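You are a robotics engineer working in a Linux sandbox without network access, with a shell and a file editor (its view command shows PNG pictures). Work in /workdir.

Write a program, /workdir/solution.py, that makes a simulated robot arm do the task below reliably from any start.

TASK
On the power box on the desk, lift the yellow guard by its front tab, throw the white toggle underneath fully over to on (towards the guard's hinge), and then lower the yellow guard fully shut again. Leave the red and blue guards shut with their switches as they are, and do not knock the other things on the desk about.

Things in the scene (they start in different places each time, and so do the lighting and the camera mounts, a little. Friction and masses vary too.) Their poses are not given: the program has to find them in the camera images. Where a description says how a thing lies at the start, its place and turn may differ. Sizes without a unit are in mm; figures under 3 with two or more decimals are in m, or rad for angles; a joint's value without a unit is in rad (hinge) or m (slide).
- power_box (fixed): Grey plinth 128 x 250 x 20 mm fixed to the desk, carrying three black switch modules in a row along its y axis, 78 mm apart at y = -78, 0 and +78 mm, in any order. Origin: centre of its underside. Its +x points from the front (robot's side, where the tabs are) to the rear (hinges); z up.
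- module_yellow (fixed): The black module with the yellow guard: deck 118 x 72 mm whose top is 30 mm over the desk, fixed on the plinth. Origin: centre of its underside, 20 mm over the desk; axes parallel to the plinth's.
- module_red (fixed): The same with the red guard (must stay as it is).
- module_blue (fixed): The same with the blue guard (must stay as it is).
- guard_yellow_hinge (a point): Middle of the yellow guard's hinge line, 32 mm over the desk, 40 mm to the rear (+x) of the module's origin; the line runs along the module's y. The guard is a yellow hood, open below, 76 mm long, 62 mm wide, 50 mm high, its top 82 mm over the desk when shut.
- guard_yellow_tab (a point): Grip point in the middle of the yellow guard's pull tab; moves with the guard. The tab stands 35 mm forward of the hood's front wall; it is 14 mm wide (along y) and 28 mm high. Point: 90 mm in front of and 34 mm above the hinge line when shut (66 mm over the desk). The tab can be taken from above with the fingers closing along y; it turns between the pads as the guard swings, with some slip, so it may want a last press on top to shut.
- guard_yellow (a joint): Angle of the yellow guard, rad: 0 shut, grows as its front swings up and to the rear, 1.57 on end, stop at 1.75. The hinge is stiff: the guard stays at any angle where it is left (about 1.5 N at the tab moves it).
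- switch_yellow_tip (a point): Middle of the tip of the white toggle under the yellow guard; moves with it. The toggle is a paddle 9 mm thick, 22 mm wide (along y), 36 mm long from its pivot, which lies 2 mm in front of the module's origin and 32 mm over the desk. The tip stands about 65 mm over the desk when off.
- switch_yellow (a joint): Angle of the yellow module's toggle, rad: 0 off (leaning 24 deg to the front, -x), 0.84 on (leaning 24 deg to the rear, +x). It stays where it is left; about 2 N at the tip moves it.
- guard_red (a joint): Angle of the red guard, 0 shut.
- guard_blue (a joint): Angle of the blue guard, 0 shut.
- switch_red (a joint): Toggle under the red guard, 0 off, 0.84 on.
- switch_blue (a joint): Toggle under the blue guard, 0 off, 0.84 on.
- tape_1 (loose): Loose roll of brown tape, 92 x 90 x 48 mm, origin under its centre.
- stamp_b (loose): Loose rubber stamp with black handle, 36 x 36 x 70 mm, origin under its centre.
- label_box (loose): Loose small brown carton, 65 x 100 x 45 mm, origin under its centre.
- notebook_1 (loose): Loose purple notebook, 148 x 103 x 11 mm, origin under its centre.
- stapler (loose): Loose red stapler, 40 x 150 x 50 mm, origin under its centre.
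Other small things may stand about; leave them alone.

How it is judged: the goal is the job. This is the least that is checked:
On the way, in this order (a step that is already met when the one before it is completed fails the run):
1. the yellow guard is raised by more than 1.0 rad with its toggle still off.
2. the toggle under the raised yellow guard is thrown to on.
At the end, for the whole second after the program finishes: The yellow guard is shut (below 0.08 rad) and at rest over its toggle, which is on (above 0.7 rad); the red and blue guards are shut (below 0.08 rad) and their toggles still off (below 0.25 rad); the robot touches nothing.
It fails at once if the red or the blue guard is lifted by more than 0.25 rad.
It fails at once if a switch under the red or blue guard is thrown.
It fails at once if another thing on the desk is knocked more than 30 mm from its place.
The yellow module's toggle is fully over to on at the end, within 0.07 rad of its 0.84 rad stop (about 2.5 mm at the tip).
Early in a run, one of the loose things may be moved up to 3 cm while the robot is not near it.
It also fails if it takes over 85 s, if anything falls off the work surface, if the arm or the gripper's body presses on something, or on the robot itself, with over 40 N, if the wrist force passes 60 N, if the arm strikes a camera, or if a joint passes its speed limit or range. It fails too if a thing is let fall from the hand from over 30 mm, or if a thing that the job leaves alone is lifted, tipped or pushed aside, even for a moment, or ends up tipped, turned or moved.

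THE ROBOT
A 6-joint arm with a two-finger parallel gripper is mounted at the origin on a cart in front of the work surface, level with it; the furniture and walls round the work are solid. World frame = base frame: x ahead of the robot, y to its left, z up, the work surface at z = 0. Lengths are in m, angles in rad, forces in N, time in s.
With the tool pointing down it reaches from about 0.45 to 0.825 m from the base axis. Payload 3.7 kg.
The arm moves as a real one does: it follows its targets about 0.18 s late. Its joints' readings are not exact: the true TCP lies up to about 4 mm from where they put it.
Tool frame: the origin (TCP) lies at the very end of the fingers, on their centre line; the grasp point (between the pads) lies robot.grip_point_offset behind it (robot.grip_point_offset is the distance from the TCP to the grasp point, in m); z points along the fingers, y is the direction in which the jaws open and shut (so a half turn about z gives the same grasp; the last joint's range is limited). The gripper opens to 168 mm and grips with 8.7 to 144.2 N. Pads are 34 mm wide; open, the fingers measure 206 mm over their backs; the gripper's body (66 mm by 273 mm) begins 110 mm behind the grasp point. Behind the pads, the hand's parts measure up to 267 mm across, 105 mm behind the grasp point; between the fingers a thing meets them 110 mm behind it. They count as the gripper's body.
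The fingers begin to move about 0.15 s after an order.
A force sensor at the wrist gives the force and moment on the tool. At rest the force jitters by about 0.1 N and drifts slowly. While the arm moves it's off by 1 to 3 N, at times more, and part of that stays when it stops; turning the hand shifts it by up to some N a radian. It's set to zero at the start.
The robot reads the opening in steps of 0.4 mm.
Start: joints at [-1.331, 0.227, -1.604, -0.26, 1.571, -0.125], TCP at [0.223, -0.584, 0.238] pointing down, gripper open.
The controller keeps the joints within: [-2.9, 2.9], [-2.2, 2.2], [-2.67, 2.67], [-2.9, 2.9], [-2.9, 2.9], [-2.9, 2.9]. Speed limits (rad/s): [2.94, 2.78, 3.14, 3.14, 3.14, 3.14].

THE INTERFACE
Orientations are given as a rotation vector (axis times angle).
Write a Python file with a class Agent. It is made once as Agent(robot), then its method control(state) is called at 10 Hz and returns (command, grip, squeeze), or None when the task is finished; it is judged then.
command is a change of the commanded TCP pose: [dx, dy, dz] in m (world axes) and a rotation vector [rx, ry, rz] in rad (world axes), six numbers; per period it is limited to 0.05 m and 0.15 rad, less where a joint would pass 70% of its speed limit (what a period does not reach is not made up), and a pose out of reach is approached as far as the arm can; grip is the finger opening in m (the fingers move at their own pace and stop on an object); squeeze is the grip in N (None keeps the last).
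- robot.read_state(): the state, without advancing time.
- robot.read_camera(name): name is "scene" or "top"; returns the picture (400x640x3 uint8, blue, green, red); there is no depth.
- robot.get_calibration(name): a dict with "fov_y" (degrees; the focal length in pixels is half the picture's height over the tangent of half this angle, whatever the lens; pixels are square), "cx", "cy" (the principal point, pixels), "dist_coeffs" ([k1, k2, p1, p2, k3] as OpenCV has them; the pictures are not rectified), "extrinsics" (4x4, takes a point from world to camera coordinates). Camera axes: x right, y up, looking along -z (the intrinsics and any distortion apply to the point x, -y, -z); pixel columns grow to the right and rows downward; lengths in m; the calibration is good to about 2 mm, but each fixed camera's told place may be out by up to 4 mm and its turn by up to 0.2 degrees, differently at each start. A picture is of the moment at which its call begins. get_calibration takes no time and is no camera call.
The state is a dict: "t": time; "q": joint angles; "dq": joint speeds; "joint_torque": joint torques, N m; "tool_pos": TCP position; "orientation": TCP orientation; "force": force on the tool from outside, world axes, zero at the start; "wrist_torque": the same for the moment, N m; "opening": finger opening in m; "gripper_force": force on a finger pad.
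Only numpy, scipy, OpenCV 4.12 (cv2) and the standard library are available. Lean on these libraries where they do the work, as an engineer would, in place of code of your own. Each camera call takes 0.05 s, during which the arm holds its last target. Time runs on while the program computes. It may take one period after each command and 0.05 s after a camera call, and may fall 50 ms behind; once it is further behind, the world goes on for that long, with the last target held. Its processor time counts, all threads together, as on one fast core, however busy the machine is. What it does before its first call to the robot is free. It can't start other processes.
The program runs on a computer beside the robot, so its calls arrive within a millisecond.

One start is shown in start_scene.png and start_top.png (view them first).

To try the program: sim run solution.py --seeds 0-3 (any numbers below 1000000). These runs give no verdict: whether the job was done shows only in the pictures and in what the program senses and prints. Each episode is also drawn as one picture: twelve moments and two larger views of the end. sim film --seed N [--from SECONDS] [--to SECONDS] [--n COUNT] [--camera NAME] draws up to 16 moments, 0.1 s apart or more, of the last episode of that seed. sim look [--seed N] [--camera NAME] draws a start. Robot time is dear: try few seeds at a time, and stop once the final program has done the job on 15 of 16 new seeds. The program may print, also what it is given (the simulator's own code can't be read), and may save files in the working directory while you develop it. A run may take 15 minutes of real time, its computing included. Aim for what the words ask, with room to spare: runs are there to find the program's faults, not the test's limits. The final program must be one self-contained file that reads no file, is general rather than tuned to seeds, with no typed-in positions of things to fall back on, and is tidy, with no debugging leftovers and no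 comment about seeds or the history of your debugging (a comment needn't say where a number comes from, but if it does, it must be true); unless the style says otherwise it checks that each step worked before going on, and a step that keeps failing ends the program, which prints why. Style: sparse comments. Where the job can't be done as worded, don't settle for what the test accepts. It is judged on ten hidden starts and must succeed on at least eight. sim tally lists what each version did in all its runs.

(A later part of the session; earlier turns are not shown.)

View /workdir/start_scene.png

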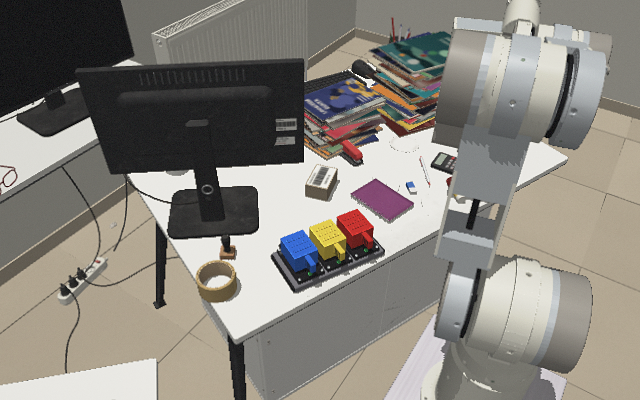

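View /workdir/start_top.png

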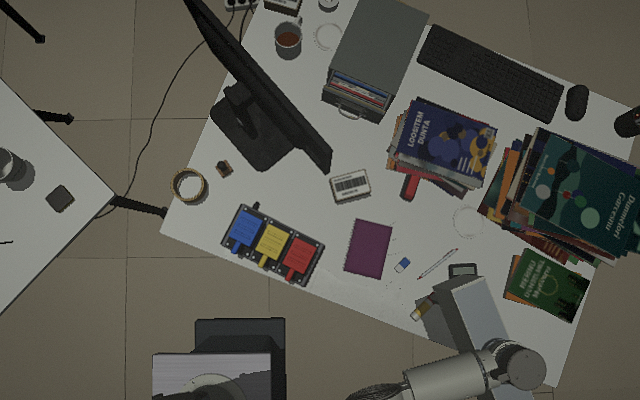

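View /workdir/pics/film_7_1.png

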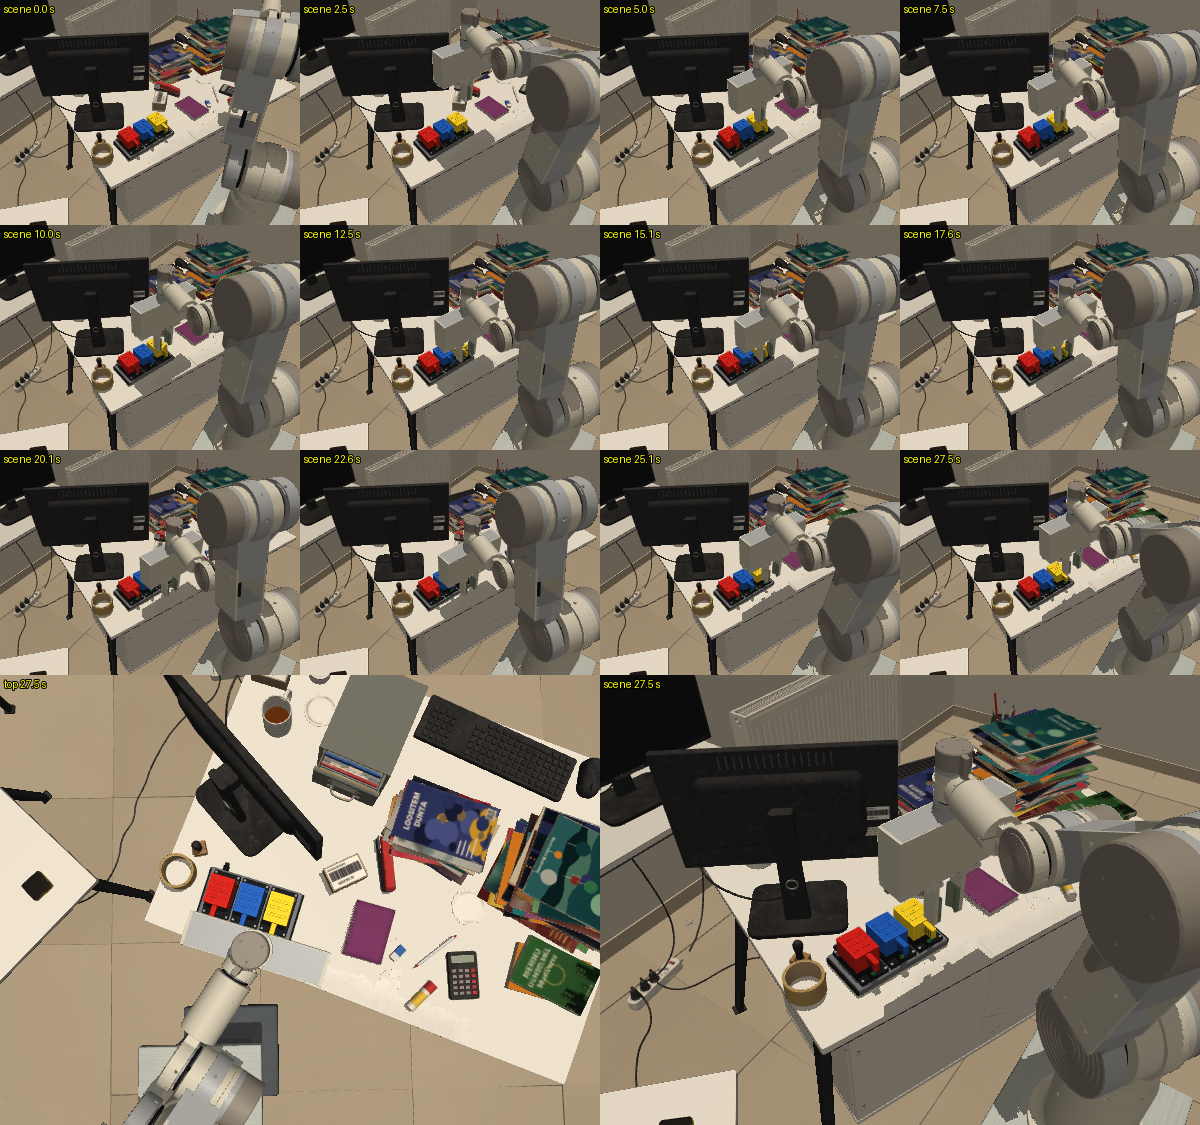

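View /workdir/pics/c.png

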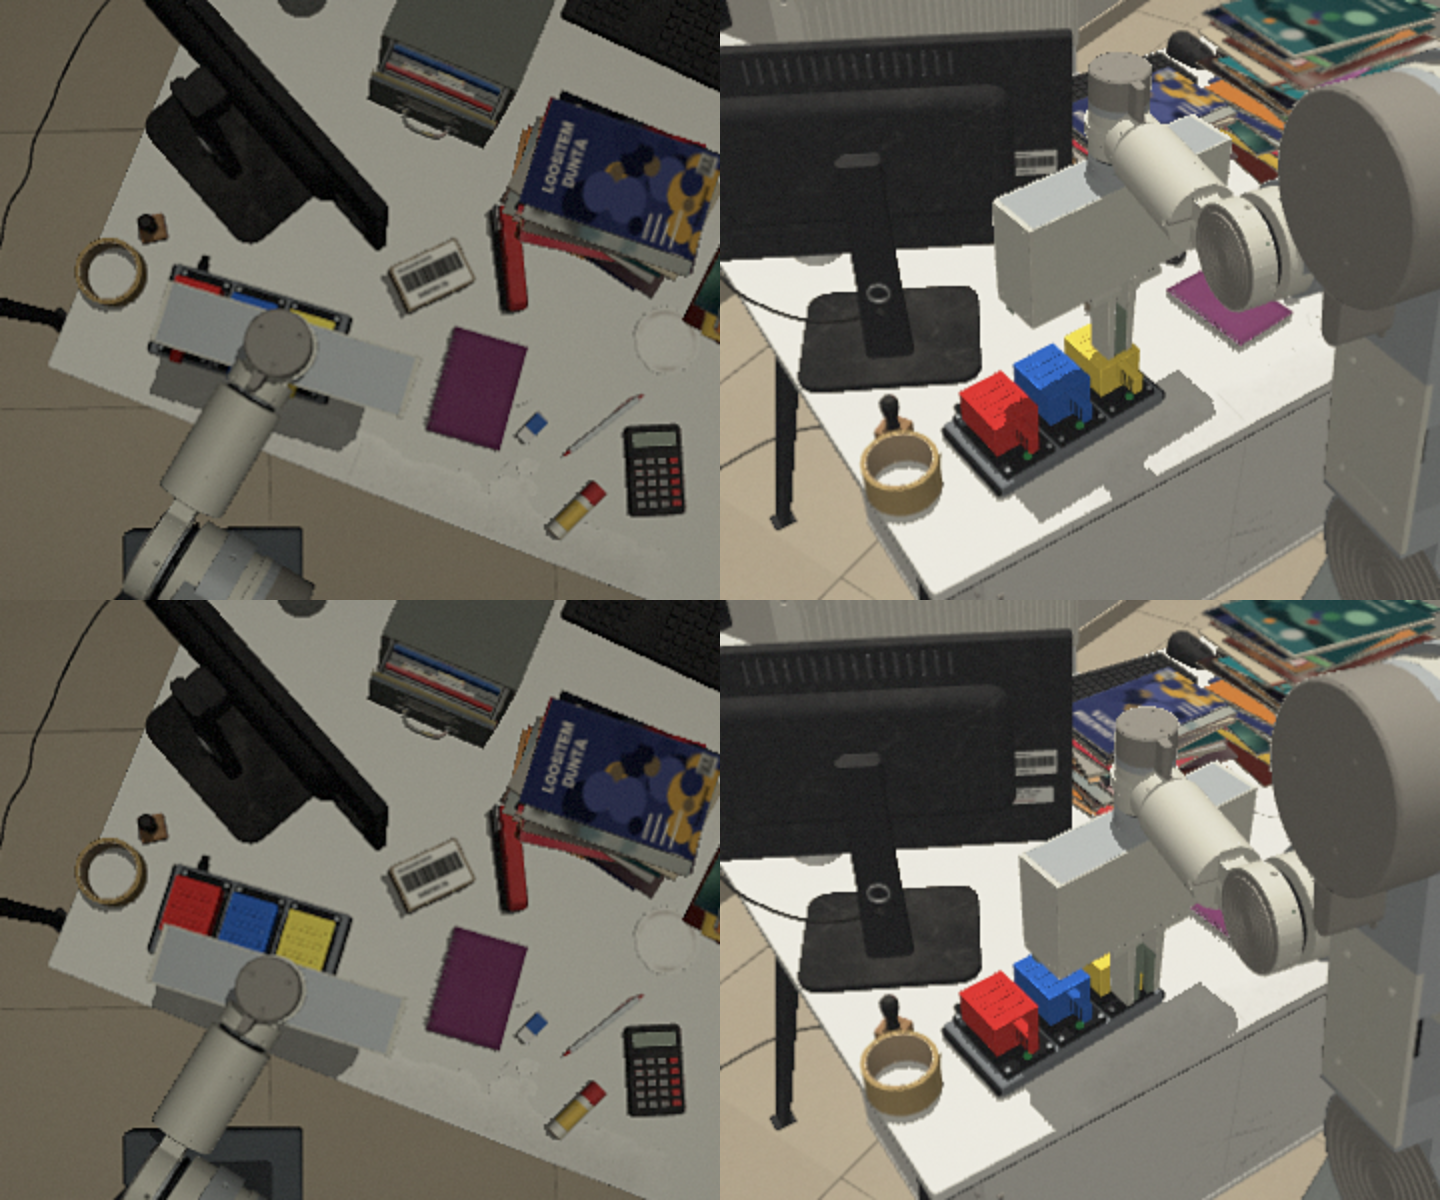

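```bash
cd /workdir; cat > solution.py <<'E'
"""Lift the yellow guard, throw the toggle under it to on, and shut the guard again.

The cameras place the power box; touching the shut guard then removes what camera and arm
errors remain. Unless named otherwise, points are in the yellow module's axes (x towards the
hinge, y along it) with z measured from the desk.
"""
import itertools

import cv2
import numpy as np
from scipy.optimize import minimize
from scipy.spatial.transform import Rotation

PERIOD = 0.1
TRIES = 3
X, Y, Z = np.eye(3)

HUES = {"yellow": 26, "red": 0, "blue": 109}
MODULE_PITCH = 0.078
HINGE = np.array([0.040, 0.0, 0.032])
HOOD_FRONT, HOOD_REAR, HOOD_TOP = -0.032, 0.044, 0.082
TAB_LENGTH, TAB_WIDTH = 0.035, 0.014
TOGGLE_PIVOT = np.array([-0.002, 0.0, 0.032])
TOGGLE_LEAN, TOGGLE_THICKNESS = 0.42, 0.009
HALF_PAD = 0.017

# Far enough out on the tab that the fingertips' corners clear the hood as it turns.
TAB_GRIP = np.array([-0.057, 0.0, 0.066])
HOOD_TOUCH = np.array([-0.012, 0.0, HOOD_TOP])
LOOKOUT = np.array([-0.100, 0.0, 0.170])
TRANSIT_HEIGHT = 0.200
PUSH_HEIGHT = 0.054
OPEN_ANGLE, OPEN_ENOUGH = 1.42, 1.25
# The hand leans towards the robot as the guard rises, away from what stands behind the box.
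LEAN_PER_RAD = 0.17
JAWS_WIDE, JAWS_NARROW = 0.056, 0.028
SQUEEZE = 8.7
FORCE_LIMIT = 30.0


class Failure(Exception):
    pass


def cuboid(x, half_width, z):
    return np.array(list(itertools.product(x, (-half_width, half_width), z)))


GUARD_SOLIDS = (cuboid((HOOD_FRONT, HOOD_REAR), 0.031, (0.032, HOOD_TOP)),
                cuboid((HOOD_FRONT - TAB_LENGTH, HOOD_FRONT), TAB_WIDTH / 2, (0.052, 0.080)))


def swung(points, angle):
    return HINGE + Rotation.from_euler("y", angle).apply(points - HINGE)


def placed(pose, points):
    """World coordinates of points given in the frame at pose (x, y, yaw)."""
    return Rotation.from_euler("z", pose[2]).apply(points) + [pose[0], pose[1], 0.0]


def colour_masks(image):
    hue, saturation, value = cv2.split(cv2.cvtColor(image, cv2.COLOR_BGR2HSV).astype(int))
    vivid = (saturation > 125) & (value > 35)
    return np.dstack([vivid & (np.abs((hue - h + 90) % 180 - 90) <= 8) for h in HUES.values()])


class Camera:
    def __init__(self, robot, name):
        self.robot, self.name = robot, name
        self.look()
        calibration = robot.get_calibration(name)
        focal = len(self.masks) / 2 / np.tan(np.radians(calibration["fov_y"]) / 2)
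        self.matrix = np.array([[focal, 0, calibration["cx"]], [0, focal, calibration["cy"]], [0, 0, 1]])
        self.distortion = np.asarray(calibration["dist_coeffs"], float)
        extrinsics = np.diag([1.0, -1.0, -1.0]) @ np.asarray(calibration["extrinsics"])[:3]
        self.rotation, self.translation = extrinsics[:, :3], extrinsics[:, 3].copy()
        self.centre = -self.rotation.T @ self.translation

    def look(self):
        self.masks = colour_masks(self.robot.read_camera(self.name))

    def project(self, points):
        rotvec = cv2.Rodrigues(self.rotation)[0]
        return cv2.projectPoints(points, rotvec, self.translation, self.matrix, self.distortion)[0][:, 0]

    def at_height(self, pixel, z):
        ray = cv2.undistortPoints(pixel.reshape(1, 1, 2), self.matrix, self.distortion).ravel()
        ray = np.append(ray, 1.0) @ self.rotation
        return self.centre + ray * (z - self.centre[2]) / ray[2]

    def guard_sized_blobs(self, colour):
        _, _, stats, centroids = cv2.connectedComponentsWithStats(self.masks[..., colour].astype(np.uint8))
        for pixels, centroid in zip(stats[1:, cv2.CC_STAT_AREA], centroids[1:]):
            if pixels > 100:
                point = self.at_height(centroid, HOOD_TOP)
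                area = pixels * (np.linalg.norm(point - self.centre) / self.matrix[0, 0]) ** 2
                if 0.003 < area < 0.009:
                    yield point[:2]

    def find_row(self):
        """Rough box pose and each colour's offset along it, from three blobs in an even row."""
        rows = []
        for trio in itertools.product(*(self.guard_sized_blobs(c) for c in range(len(HUES)))):
            middle = np.mean(trio, axis=0)
            spread = np.array(trio) - middle
            along = np.linalg.svd(spread)[2][0]
            along *= np.sign(along[1] * middle[0] - along[0] * middle[1])
            offsets = (np.argsort(np.argsort(spread @ along)) - 1) * MODULE_PITCH
            error = np.abs(spread - np.outer(offsets, along)).max()
            if error < 0.010:
                rows.append((error, np.append(middle, np.arctan2(-along[0], along[1])), offsets))
        return min(rows, key=lambda row: row[0])[1:] if rows else None

    def overlaps(self, pose, offsets, yellow_angle=0.0):
        """For each colour, intersection over union of the drawn guard and the last picture."""
        fine = 4
        solids = [(colour, placed(pose, swung(solid, angle) + offset * Y))
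                  for colour, (offset, angle) in enumerate(zip(offsets, (yellow_angle, 0.0, 0.0)))
                  for solid in GUARD_SOLIDS]
        solids.sort(key=lambda solid: -np.linalg.norm(solid[1].mean(axis=0) - self.centre))
        corners = self.project(placed(pose, cuboid((-0.080, 0.110), 0.115, (0.030, 0.150))))
        x, y, w, h = cv2.boundingRect(np.clip(corners, 0, np.array(self.masks.shape[1::-1]) - 1).astype(np.int32))
        canvas = np.zeros((h * fine, w * fine, 3), np.uint8)
        for colour, points in solids:
            pixels = (self.project(points) - [x, y] + 0.5) * fine - 0.5
            hull = cv2.convexHull(np.round(pixels * 16).astype(np.int32))
            cv2.fillConvexPoly(canvas, hull, (255 * np.eye(3)[colour]).tolist(), shift=4)
        drawn = cv2.resize(canvas, (w, h), interpolation=cv2.INTER_AREA) / np.float32(255)
        seen = self.masks[y:y + h, x:x + w]
        common = (drawn * seen).sum(axis=(0, 1))
        return common / np.maximum(drawn.sum(axis=(0, 1)) + seen.sum(axis=(0, 1)) - common, 1)

    def fit_box(self, pose, offsets):
        """Refined box pose and how well it fits."""
        simplex = pose + np.vstack([np.zeros(3), np.diag([0.006, 0.006, 0.03])])
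        fit = minimize(lambda p: -self.overlaps(p, offsets).mean(), pose, method="Nelder-Mead",
                       options={"initial_simplex": simplex, "xatol": 3e-4, "fatol": 1e-3, "maxfev": 100})
        return fit.x, -fit.fun


class Agent:
    def __init__(self, robot):
        self.robot = robot
        self.jaws = 0.0
        self.script = self.run()

    def control(self, state):
        self.state = state
        command = next(self.script, None)
        return None if command is None else (command, self.jaws, SQUEEZE)

    def run(self):
        self.target = np.array(self.state["tool_pos"])
        self.attitude = Rotation.from_rotvec(self.state["orientation"])
        try:
            yield from self.attempt(self.find_box)
            yield from self.move([HOOD_TOUCH[0], 0.0, TRANSIT_HEIGHT], speed=0.3)
            yield from self.attempt(self.feel_height)
            yield from self.attempt(self.feel_tab)
            yield from self.attempt(self.feel_front)
            yield from self.attempt(self.raise_guard)
            yield from self.attempt(self.throw_toggle)
            yield from self.attempt(self.shut_guard)
            print(f"Done at {self.state['t']:.1f} s.")
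        except Failure as failure:
            print(f"Stopped at {self.state['t']:.1f} s: {failure}.")

    def attempt(self, step):
        """Repeat a step until it returns no complaint."""
        for _ in range(TRIES):
            complaint = yield from step()
            if complaint is None:
                return
            print(f"{step.__name__}: {complaint}")
        raise Failure(f"{step.__name__} failed {TRIES} times, {complaint}")

    # Sensing

    def tip(self):
        return self.axes.inv().apply(self.state["tool_pos"] - self.origin)

    def force(self):
        return self.axes.inv().apply(self.state["force"])

    def see_guard_angle(self):
        self.top.look()
        angles = np.arange(0.0, 1.76, 0.025)
        scores = [self.top.overlaps(self.seen_pose, self.offsets, angle)[0] for angle in angles]
        if max(scores) < 0.5:
            raise Failure("the yellow guard cannot be made out in the top picture")
        return angles[np.argmax(scores)]

    # Motion

    def send(self, target, attitude):
        command = np.concatenate([target - self.target, (attitude * self.attitude.inv()).as_rotvec()])
        self.target, self.attitude = target, attitude
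        yield command

    def wait(self, seconds):
        for _ in range(round(seconds / PERIOD)):
            yield np.zeros(6)

    def hand(self, lean):
        return self.axes * Rotation.from_euler("xy", [np.pi, -lean])

    def follow(self, path, seconds):
        """Ease along path(0..1) -> world (target, attitude); back off and give up if blocked."""
        steps = int(np.ceil(seconds / PERIOD))
        poses = [path(u) for u in (1 - np.cos(np.linspace(0, np.pi, steps + 1))) / 2]
        for i in range(1, steps + 3):
            yield from self.send(*poses[min(i, steps)])
            if np.linalg.norm(self.state["force"]) > FORCE_LIMIT:
                for pose in poses[:i][::-1][:5]:
                    yield from self.send(*pose)
                raise Failure("the hand met something unexpected")

    def move(self, point, lean=0.0, speed=0.15):
        start, attitude = self.target, self.attitude
        shift = self.origin + self.axes.apply(point) - start
        turn = (self.hand(lean) * attitude.inv()).as_rotvec()
        seconds = 0.2 + 1.5 * max(np.linalg.norm(shift) / speed, np.linalg.norm(turn) / 0.6)
        yield from self.follow(lambda u: (start + u * shift, Rotation.from_rotvec(u * turn) * attitude), seconds)
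        if np.linalg.norm(self.state["tool_pos"] - self.target) > 0.005:
            yield from self.wait(0.5)
            if np.linalg.norm(self.state["tool_pos"] - self.target) > 0.005:
                raise Failure("the arm cannot reach its target")

    def probe(self, direction, distance, speed, force, unloaded=None):
        """Creep until resisted with this force, then let go. Returns where, or None."""
        yield from self.wait(0.2)
        unloaded = self.force() if unloaded is None else unloaded
        heading = self.axes.apply(direction)
        for _ in range(round(distance / speed / PERIOD)):
            yield from self.send(self.target + heading * speed * PERIOD, self.attitude)
            if (unloaded - self.force()) @ direction > force:
                contact = self.tip()
                yield from self.send(self.target - heading * 0.003, self.attitude)
                yield from self.wait(0.2)
                return contact
        return None

    def set_jaws(self, opening):
        travel = abs(self.state["opening"] - opening)
        self.jaws = opening
        yield from self.wait(0.4 + travel / 0.15)

    def holds_tab(self):
        return abs(self.state["opening"] - TAB_WIDTH) < 0.002 and self.state["gripper_force"] > SQUEEZE / 2

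    def tab_pose(self, angle, standoff=0.0):
        """Fingertip point and lean that put the grasp point on the tab, or short of it by standoff."""
        lean = LEAN_PER_RAD * angle
        down = Rotation.from_euler("y", -lean).apply(-Z)
        return swung(TAB_GRIP, angle) + down * (self.robot.grip_point_offset - standoff), lean

    def swing_guard(self, start, end):
        """Take the tab, carry it round the hinge and let go. Returns whether it was taken."""
        def arc(u):
            point, lean = self.tab_pose(start + u * (end - start))
            return self.origin + self.axes.apply(point), self.hand(lean)

        yield from self.move(*self.tab_pose(start), speed=0.08)
        yield from self.set_jaws(0.0)
        taken = self.holds_tab()
        if taken:
            yield from self.follow(arc, 0.5 + 2.5 * abs(end - start))
        yield from self.set_jaws(JAWS_NARROW)
        yield from self.move(*self.tab_pose(end if taken else start, standoff=0.045))
        return taken

    def hover_over_tab(self, angle):
        """From the lookout to just above the tab."""
        self.jaws = JAWS_NARROW
        point, lean = self.tab_pose(angle, standoff=0.045)
        yield from self.move([point[0], 0.0, LOOKOUT[2]], lean, speed=0.2)
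        yield from self.move(point, lean)

    def look_at_guard(self):
        yield from self.move([self.tip()[0], 0.0, LOOKOUT[2]], LEAN_PER_RAD * self.guard_angle)
        yield from self.move(LOOKOUT, speed=0.2)
        self.guard_angle = self.see_guard_angle()

    # Steps: each returns None if it worked, otherwise what went wrong.

    def find_box(self):
        yield from self.wait(0.1)
        self.top, scene = Camera(self.robot, "top"), Camera(self.robot, "scene")
        row = self.top.find_row()
        if row is None:
            return "no row of three guards is in view"
        rough, self.offsets = row
        self.seen_pose, score = self.top.fit_box(rough, self.offsets)
        if score < 0.7:
            return "the guards do not have the expected outline"
        pose = self.seen_pose
        second, score = scene.fit_box(pose, self.offsets)
        if score > 0.8 and np.all(np.abs(second - pose) < [0.02, 0.02, 0.05]):
            pose = (pose + second) / 2
        self.axes = Rotation.from_euler("z", pose[2])
        self.origin = placed(pose, self.offsets[0] * Y)
        self.guard_angle = 0.0

    def feel_height(self):
        yield from self.move(HOOD_TOUCH + 0.012 * Z)
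        yield from self.move(HOOD_TOUCH + 0.007 * Z)
        contact = yield from self.probe(-Z, 0.015, speed=0.002, force=2.5)
        if contact is None or abs(contact[2] - HOOD_TOP) > 0.0065:
            return "the top of the hood was not felt where expected"
        self.origin += (contact[2] - HOOD_TOP) * Z

    def feel_tab(self):
        x = HOOD_FRONT - HALF_PAD - 0.015
        if self.tip()[2] > HOOD_TOP - 0.01:
            yield from self.move(HOOD_TOUCH + 0.012 * Z)
            self.jaws = JAWS_WIDE
            yield from self.move([x, 0.0, HOOD_TOP + 0.012])
        yield from self.move([x, 0.0, 0.050], speed=0.06)
        unloaded = self.force()
        for opening in np.arange(self.state["opening"], 0.008, -0.005):
            self.jaws = opening
            yield from self.wait(PERIOD)
        yield from self.set_jaws(0.008)
        # Off centre, one finger stops on the tab and leaves the jaws wider than it.
        slack = self.state["opening"] - TAB_WIDTH
        centre = self.tip()[1] + np.sign((self.force() - unloaded)[1]) * slack / 2
        yield from self.set_jaws(JAWS_NARROW + max(slack, 0.0))
        if slack < -0.002:
            return "the fingers closed on nothing"
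        self.origin += self.axes.apply(centre * Y)
        if slack > 0.006:
            return "the tab was far off centre"

    def feel_front(self):
        self.jaws = JAWS_NARROW
        # Touched this low down, the hood does not swing up.
        yield from self.move([HOOD_FRONT - HALF_PAD - 0.013, 0.0, 0.044])
        contact = yield from self.probe(X, 0.028, speed=0.004, force=2.5)
        if contact is None:
            return "the front of the hood was not felt"
        self.origin += self.axes.apply((contact[0] + HALF_PAD - HOOD_FRONT) * X)

    def raise_guard(self):
        if self.tip()[2] > HOOD_TOP:
            yield from self.hover_over_tab(self.guard_angle)
        if (yield from self.swing_guard(self.guard_angle, OPEN_ANGLE)):
            self.guard_angle = OPEN_ANGLE
        yield from self.look_at_guard()
        print(f"Guard seen at {self.guard_angle:.2f} rad.")
        if self.guard_angle < OPEN_ENOUGH:
            return "the guard is not fully raised"

    def throw_toggle(self):
        # Where the fingertips stand when their rear edge holds the toggle against its stop.
        stop = (TOGGLE_PIVOT[0] + (PUSH_HEIGHT - TOGGLE_PIVOT[2]) * np.tan(TOGGLE_LEAN)
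                - TOGGLE_THICKNESS / 2 / np.cos(TOGGLE_LEAN) - HALF_PAD)
        front = stop - 0.036
        self.jaws = 0.0
        yield from self.move([front, 0.0, HOOD_TOP + 0.02])
        yield from self.move([front, 0.0, PUSH_HEIGHT], speed=0.08)
        unloaded = self.force()
        yield from self.move([stop - 0.004, 0.0, PUSH_HEIGHT], speed=0.025)
        contact = yield from self.probe(X, 0.009, speed=0.002, force=9.0, unloaded=unloaded)
        yield from self.move([front, 0.0, PUSH_HEIGHT + 0.01])
        yield from self.move([front, 0.0, LOOKOUT[2]], speed=0.2)
        if contact is None:
            return "the toggle's stop was not felt"
        print(f"Toggle stopped {1000 * (contact[0] - stop):+.1f} mm from its expected stop.")
        if contact[0] < stop - 0.0015:
            return "the toggle stuck short of its stop"

    def shut_guard(self):
        if self.guard_angle > 0.15:
            yield from self.hover_over_tab(self.guard_angle)
            if not (yield from self.swing_guard(self.guard_angle, 0.0)):
                yield from self.look_at_guard()
                return "the tab was missed"
            self.guard_angle = 0.0
        self.jaws = 0.0
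        yield from self.move(HOOD_TOUCH + 0.020 * Z)
        yield from self.move(HOOD_TOUCH + 0.003 * Z, speed=0.03)
        contact = yield from self.probe(-Z, 0.007, speed=0.002, force=5.0)
        yield from self.look_at_guard()
        if contact is None:
            return "the top of the hood was not felt"
        print(f"Hood pressed to {1000 * (contact[2] - HOOD_TOP):+.1f} mm from its shut height, "
              f"seen at {self.guard_angle:.2f} rad.")
        if contact[2] > HOOD_TOP + 0.0015 or self.guard_angle > 0.15:
            return "the guard is not shut"
E
cat > devtail.py <<'E'


import pickle as _p, glob as _g
_A=Agent
class Agent(_A):
    def __init__(s,r):
        super().__init__(r); s._log=[]; s._pics=[]; s._tag='find'
    def attempt(s,step):
        s._tag=step.__name__; yield from super().attempt(step)
    def see_guard_angle(s):
        s._pics.append({c:s.robot.read_camera(c) for c in ('top','scene')}); return super().see_guard_angle()
    def control(s,st):
        if hasattr(s,'target'): s._log.append((s._tag,st,s.target.copy()))
        o=super().control(st)
        if o is None:
            n='/workdir/data/r%02d.pkl'%len(_g.glob('/workdir/data/r*.pkl'))
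            pose=np.r_[s.origin[:2],s.axes.as_rotvec()[2]]
            _p.dump((s._log,pose,s._pics,s.seen_pose,s.offsets,s.robot.get_calibration('top'),s.origin),open(n,'wb'))
            print(n,'origin',s.origin.round(4),'minus top view',(s.origin-placed(s.seen_pose,s.offsets[0]*Y)).round(4),'yaw',pose[2].round(3),s.offsets[0])
            pk={}
            for t,x,_ in s._log: pk[t]=max(pk.get(t,0),round(float(np.linalg.norm(x['force'])),1))
            print(pk,'q3',min(x['q'][2] for _,x,_ in s._log).round(2))
        return o
E
cat > offl.py <<'E'
import pickle,glob,time,numpy as np
from solution import *
class R:
    def __init__(s,d): s.d=d
    def read_camera(s,n): return s.d[n][0]
    def get_calibration(s,n): return s.d[n+'_cal']
for f in sorted(glob.glob('data/g*.pkl')):
    r=R(pickle.load(open(f,'rb'))); t=time.time()
    a,b=Camera(r,'top'),Camera(r,'scene'); p,o=a.find_row(); p,s=a.fit_box(p,o); q,s2=b.fit_box(p,o)
    print(p.round(4),round(s,2),(q-p).round(4),round(s2,2),round(time.time()-t,2))
E
python3 offl.py
```

```text
[ 0.5158 -0.133  -0.3163] 0.92 [ 0.0033 -0.0004  0.0107] 0.9 0.51
[ 0.5135 -0.2006 -0.2106] 0.94 [-0.0073  0.0079  0.0014] 0.89 0.39
[ 0.5169 -0.1686 -0.325 ] 0.92 [ 0.0041  0.0015 -0.0013] 0.9 0.44
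[ 0.4496 -0.1981 -0.6009] 0.94 [-0.008  -0.0032 -0.0306] 0.62 0.52
[ 0.4795 -0.2261 -0.6928] 0.94 [ 0.0086 -0.0083 -0.1002] 0.58 0.6
[ 0.4395 -0.3307 -0.6963] 0.94 [ 0.0047 -0.0001 -0.0071] 0.9 0.53
```

```bash
cd /workdir; cat > t.py <<'E'
import pickle,glob,numpy as np
from solution import *
rows=[]
for f in sorted(glob.glob('data/g*.pkl'))[3:5]:
    d=pickle.load(open(f,'rb')); im=d['scene'][0][185:285,260:400]
    rows.append(cv2.resize(np.hstack([im,colour_masks(im).astype(np.uint8)*255]),None,fx=5,fy=5,interpolation=0))
cv2.imwrite('pics/c.png',np.vstack(rows))
E
python3 t.py
```

View /workdir/pics/c.png

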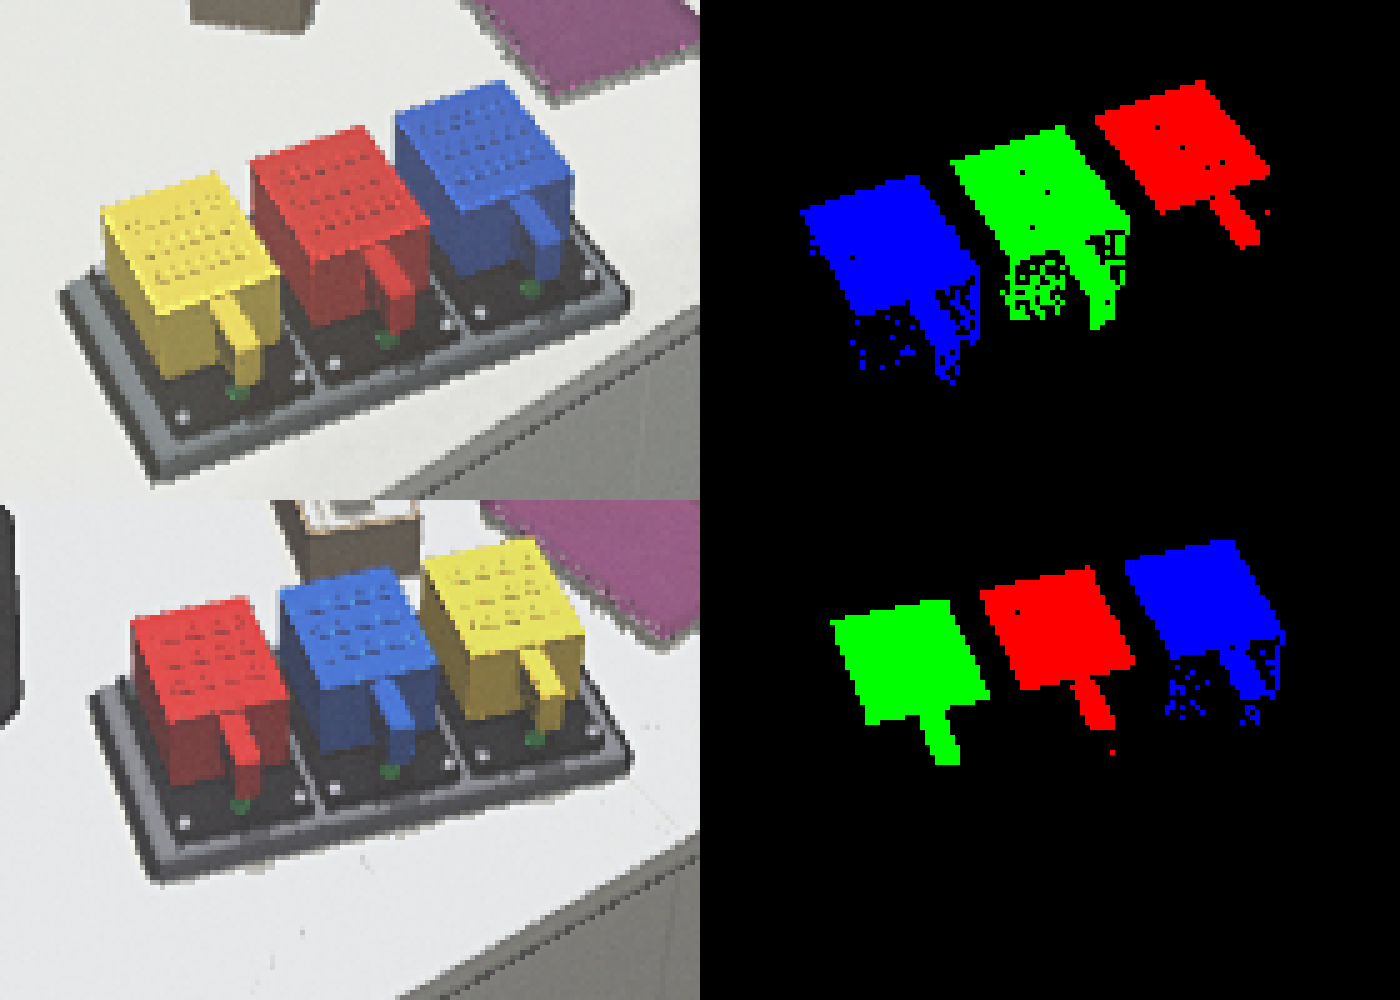

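```bash
cd /workdir; python3 - <<'E'
s=open('solution.py').read()
s=s.replace('''    hue, saturation, value = cv2.split(cv2.cvtColor(image, cv2.COLOR_BGR2HSV).astype(int))
    vivid = (saturation > 125) & (value > 35)
''','''    black_level = np.percentile(image[::4, ::4], 1)
    image = np.clip(image - black_level, 0, 255).astype(np.uint8)
    hue, saturation, value = cv2.split(cv2.cvtColor(image, cv2.COLOR_BGR2HSV).astype(int))
    vivid = (saturation > 115) & (value > 30)
''')
open('solution.py','w').write(s)
E
python3 offl.py; cat > t.py <<'E'
import pickle,glob,numpy as np
from solution import *
rows=[]
for f in sorted(glob.glob('data/g*.pkl')):
    d=pickle.load(open(f,'rb'))
    rows.append(np.hstack([x for c in('scene','top') for x in (d[c][0][140:310,150:450],colour_masks(d[c][0])[140:310,150:450].astype(np.uint8)*255)]))
cv2.imwrite('pics/c.png',np.vstack(rows))
E
python3 t.py
```

View /workdir/pics/c.png

```text
[ 0.5156 -0.1329 -0.3151] 0.91 [ 0.0028 -0.0007  0.0018] 0.89 0.72
[ 0.5135 -0.2004 -0.2109] 0.94 [-0.0076  0.0077  0.0071] 0.9 0.64
[ 0.5171 -0.1686 -0.3235] 0.93 [ 0.0033  0.0015 -0.0046] 0.91 0.58
[ 0.4499 -0.1981 -0.5993] 0.94 [-0.0088  0.      0.0343] 0.88 0.68
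[ 0.4795 -0.2261 -0.694 ] 0.94 [ 0.0047 -0.003  -0.0074] 0.84 0.64
[ 0.4389 -0.3304 -0.6991] 0.95 [ 0.0057 -0.0011 -0.0122] 0.9 0.65
```

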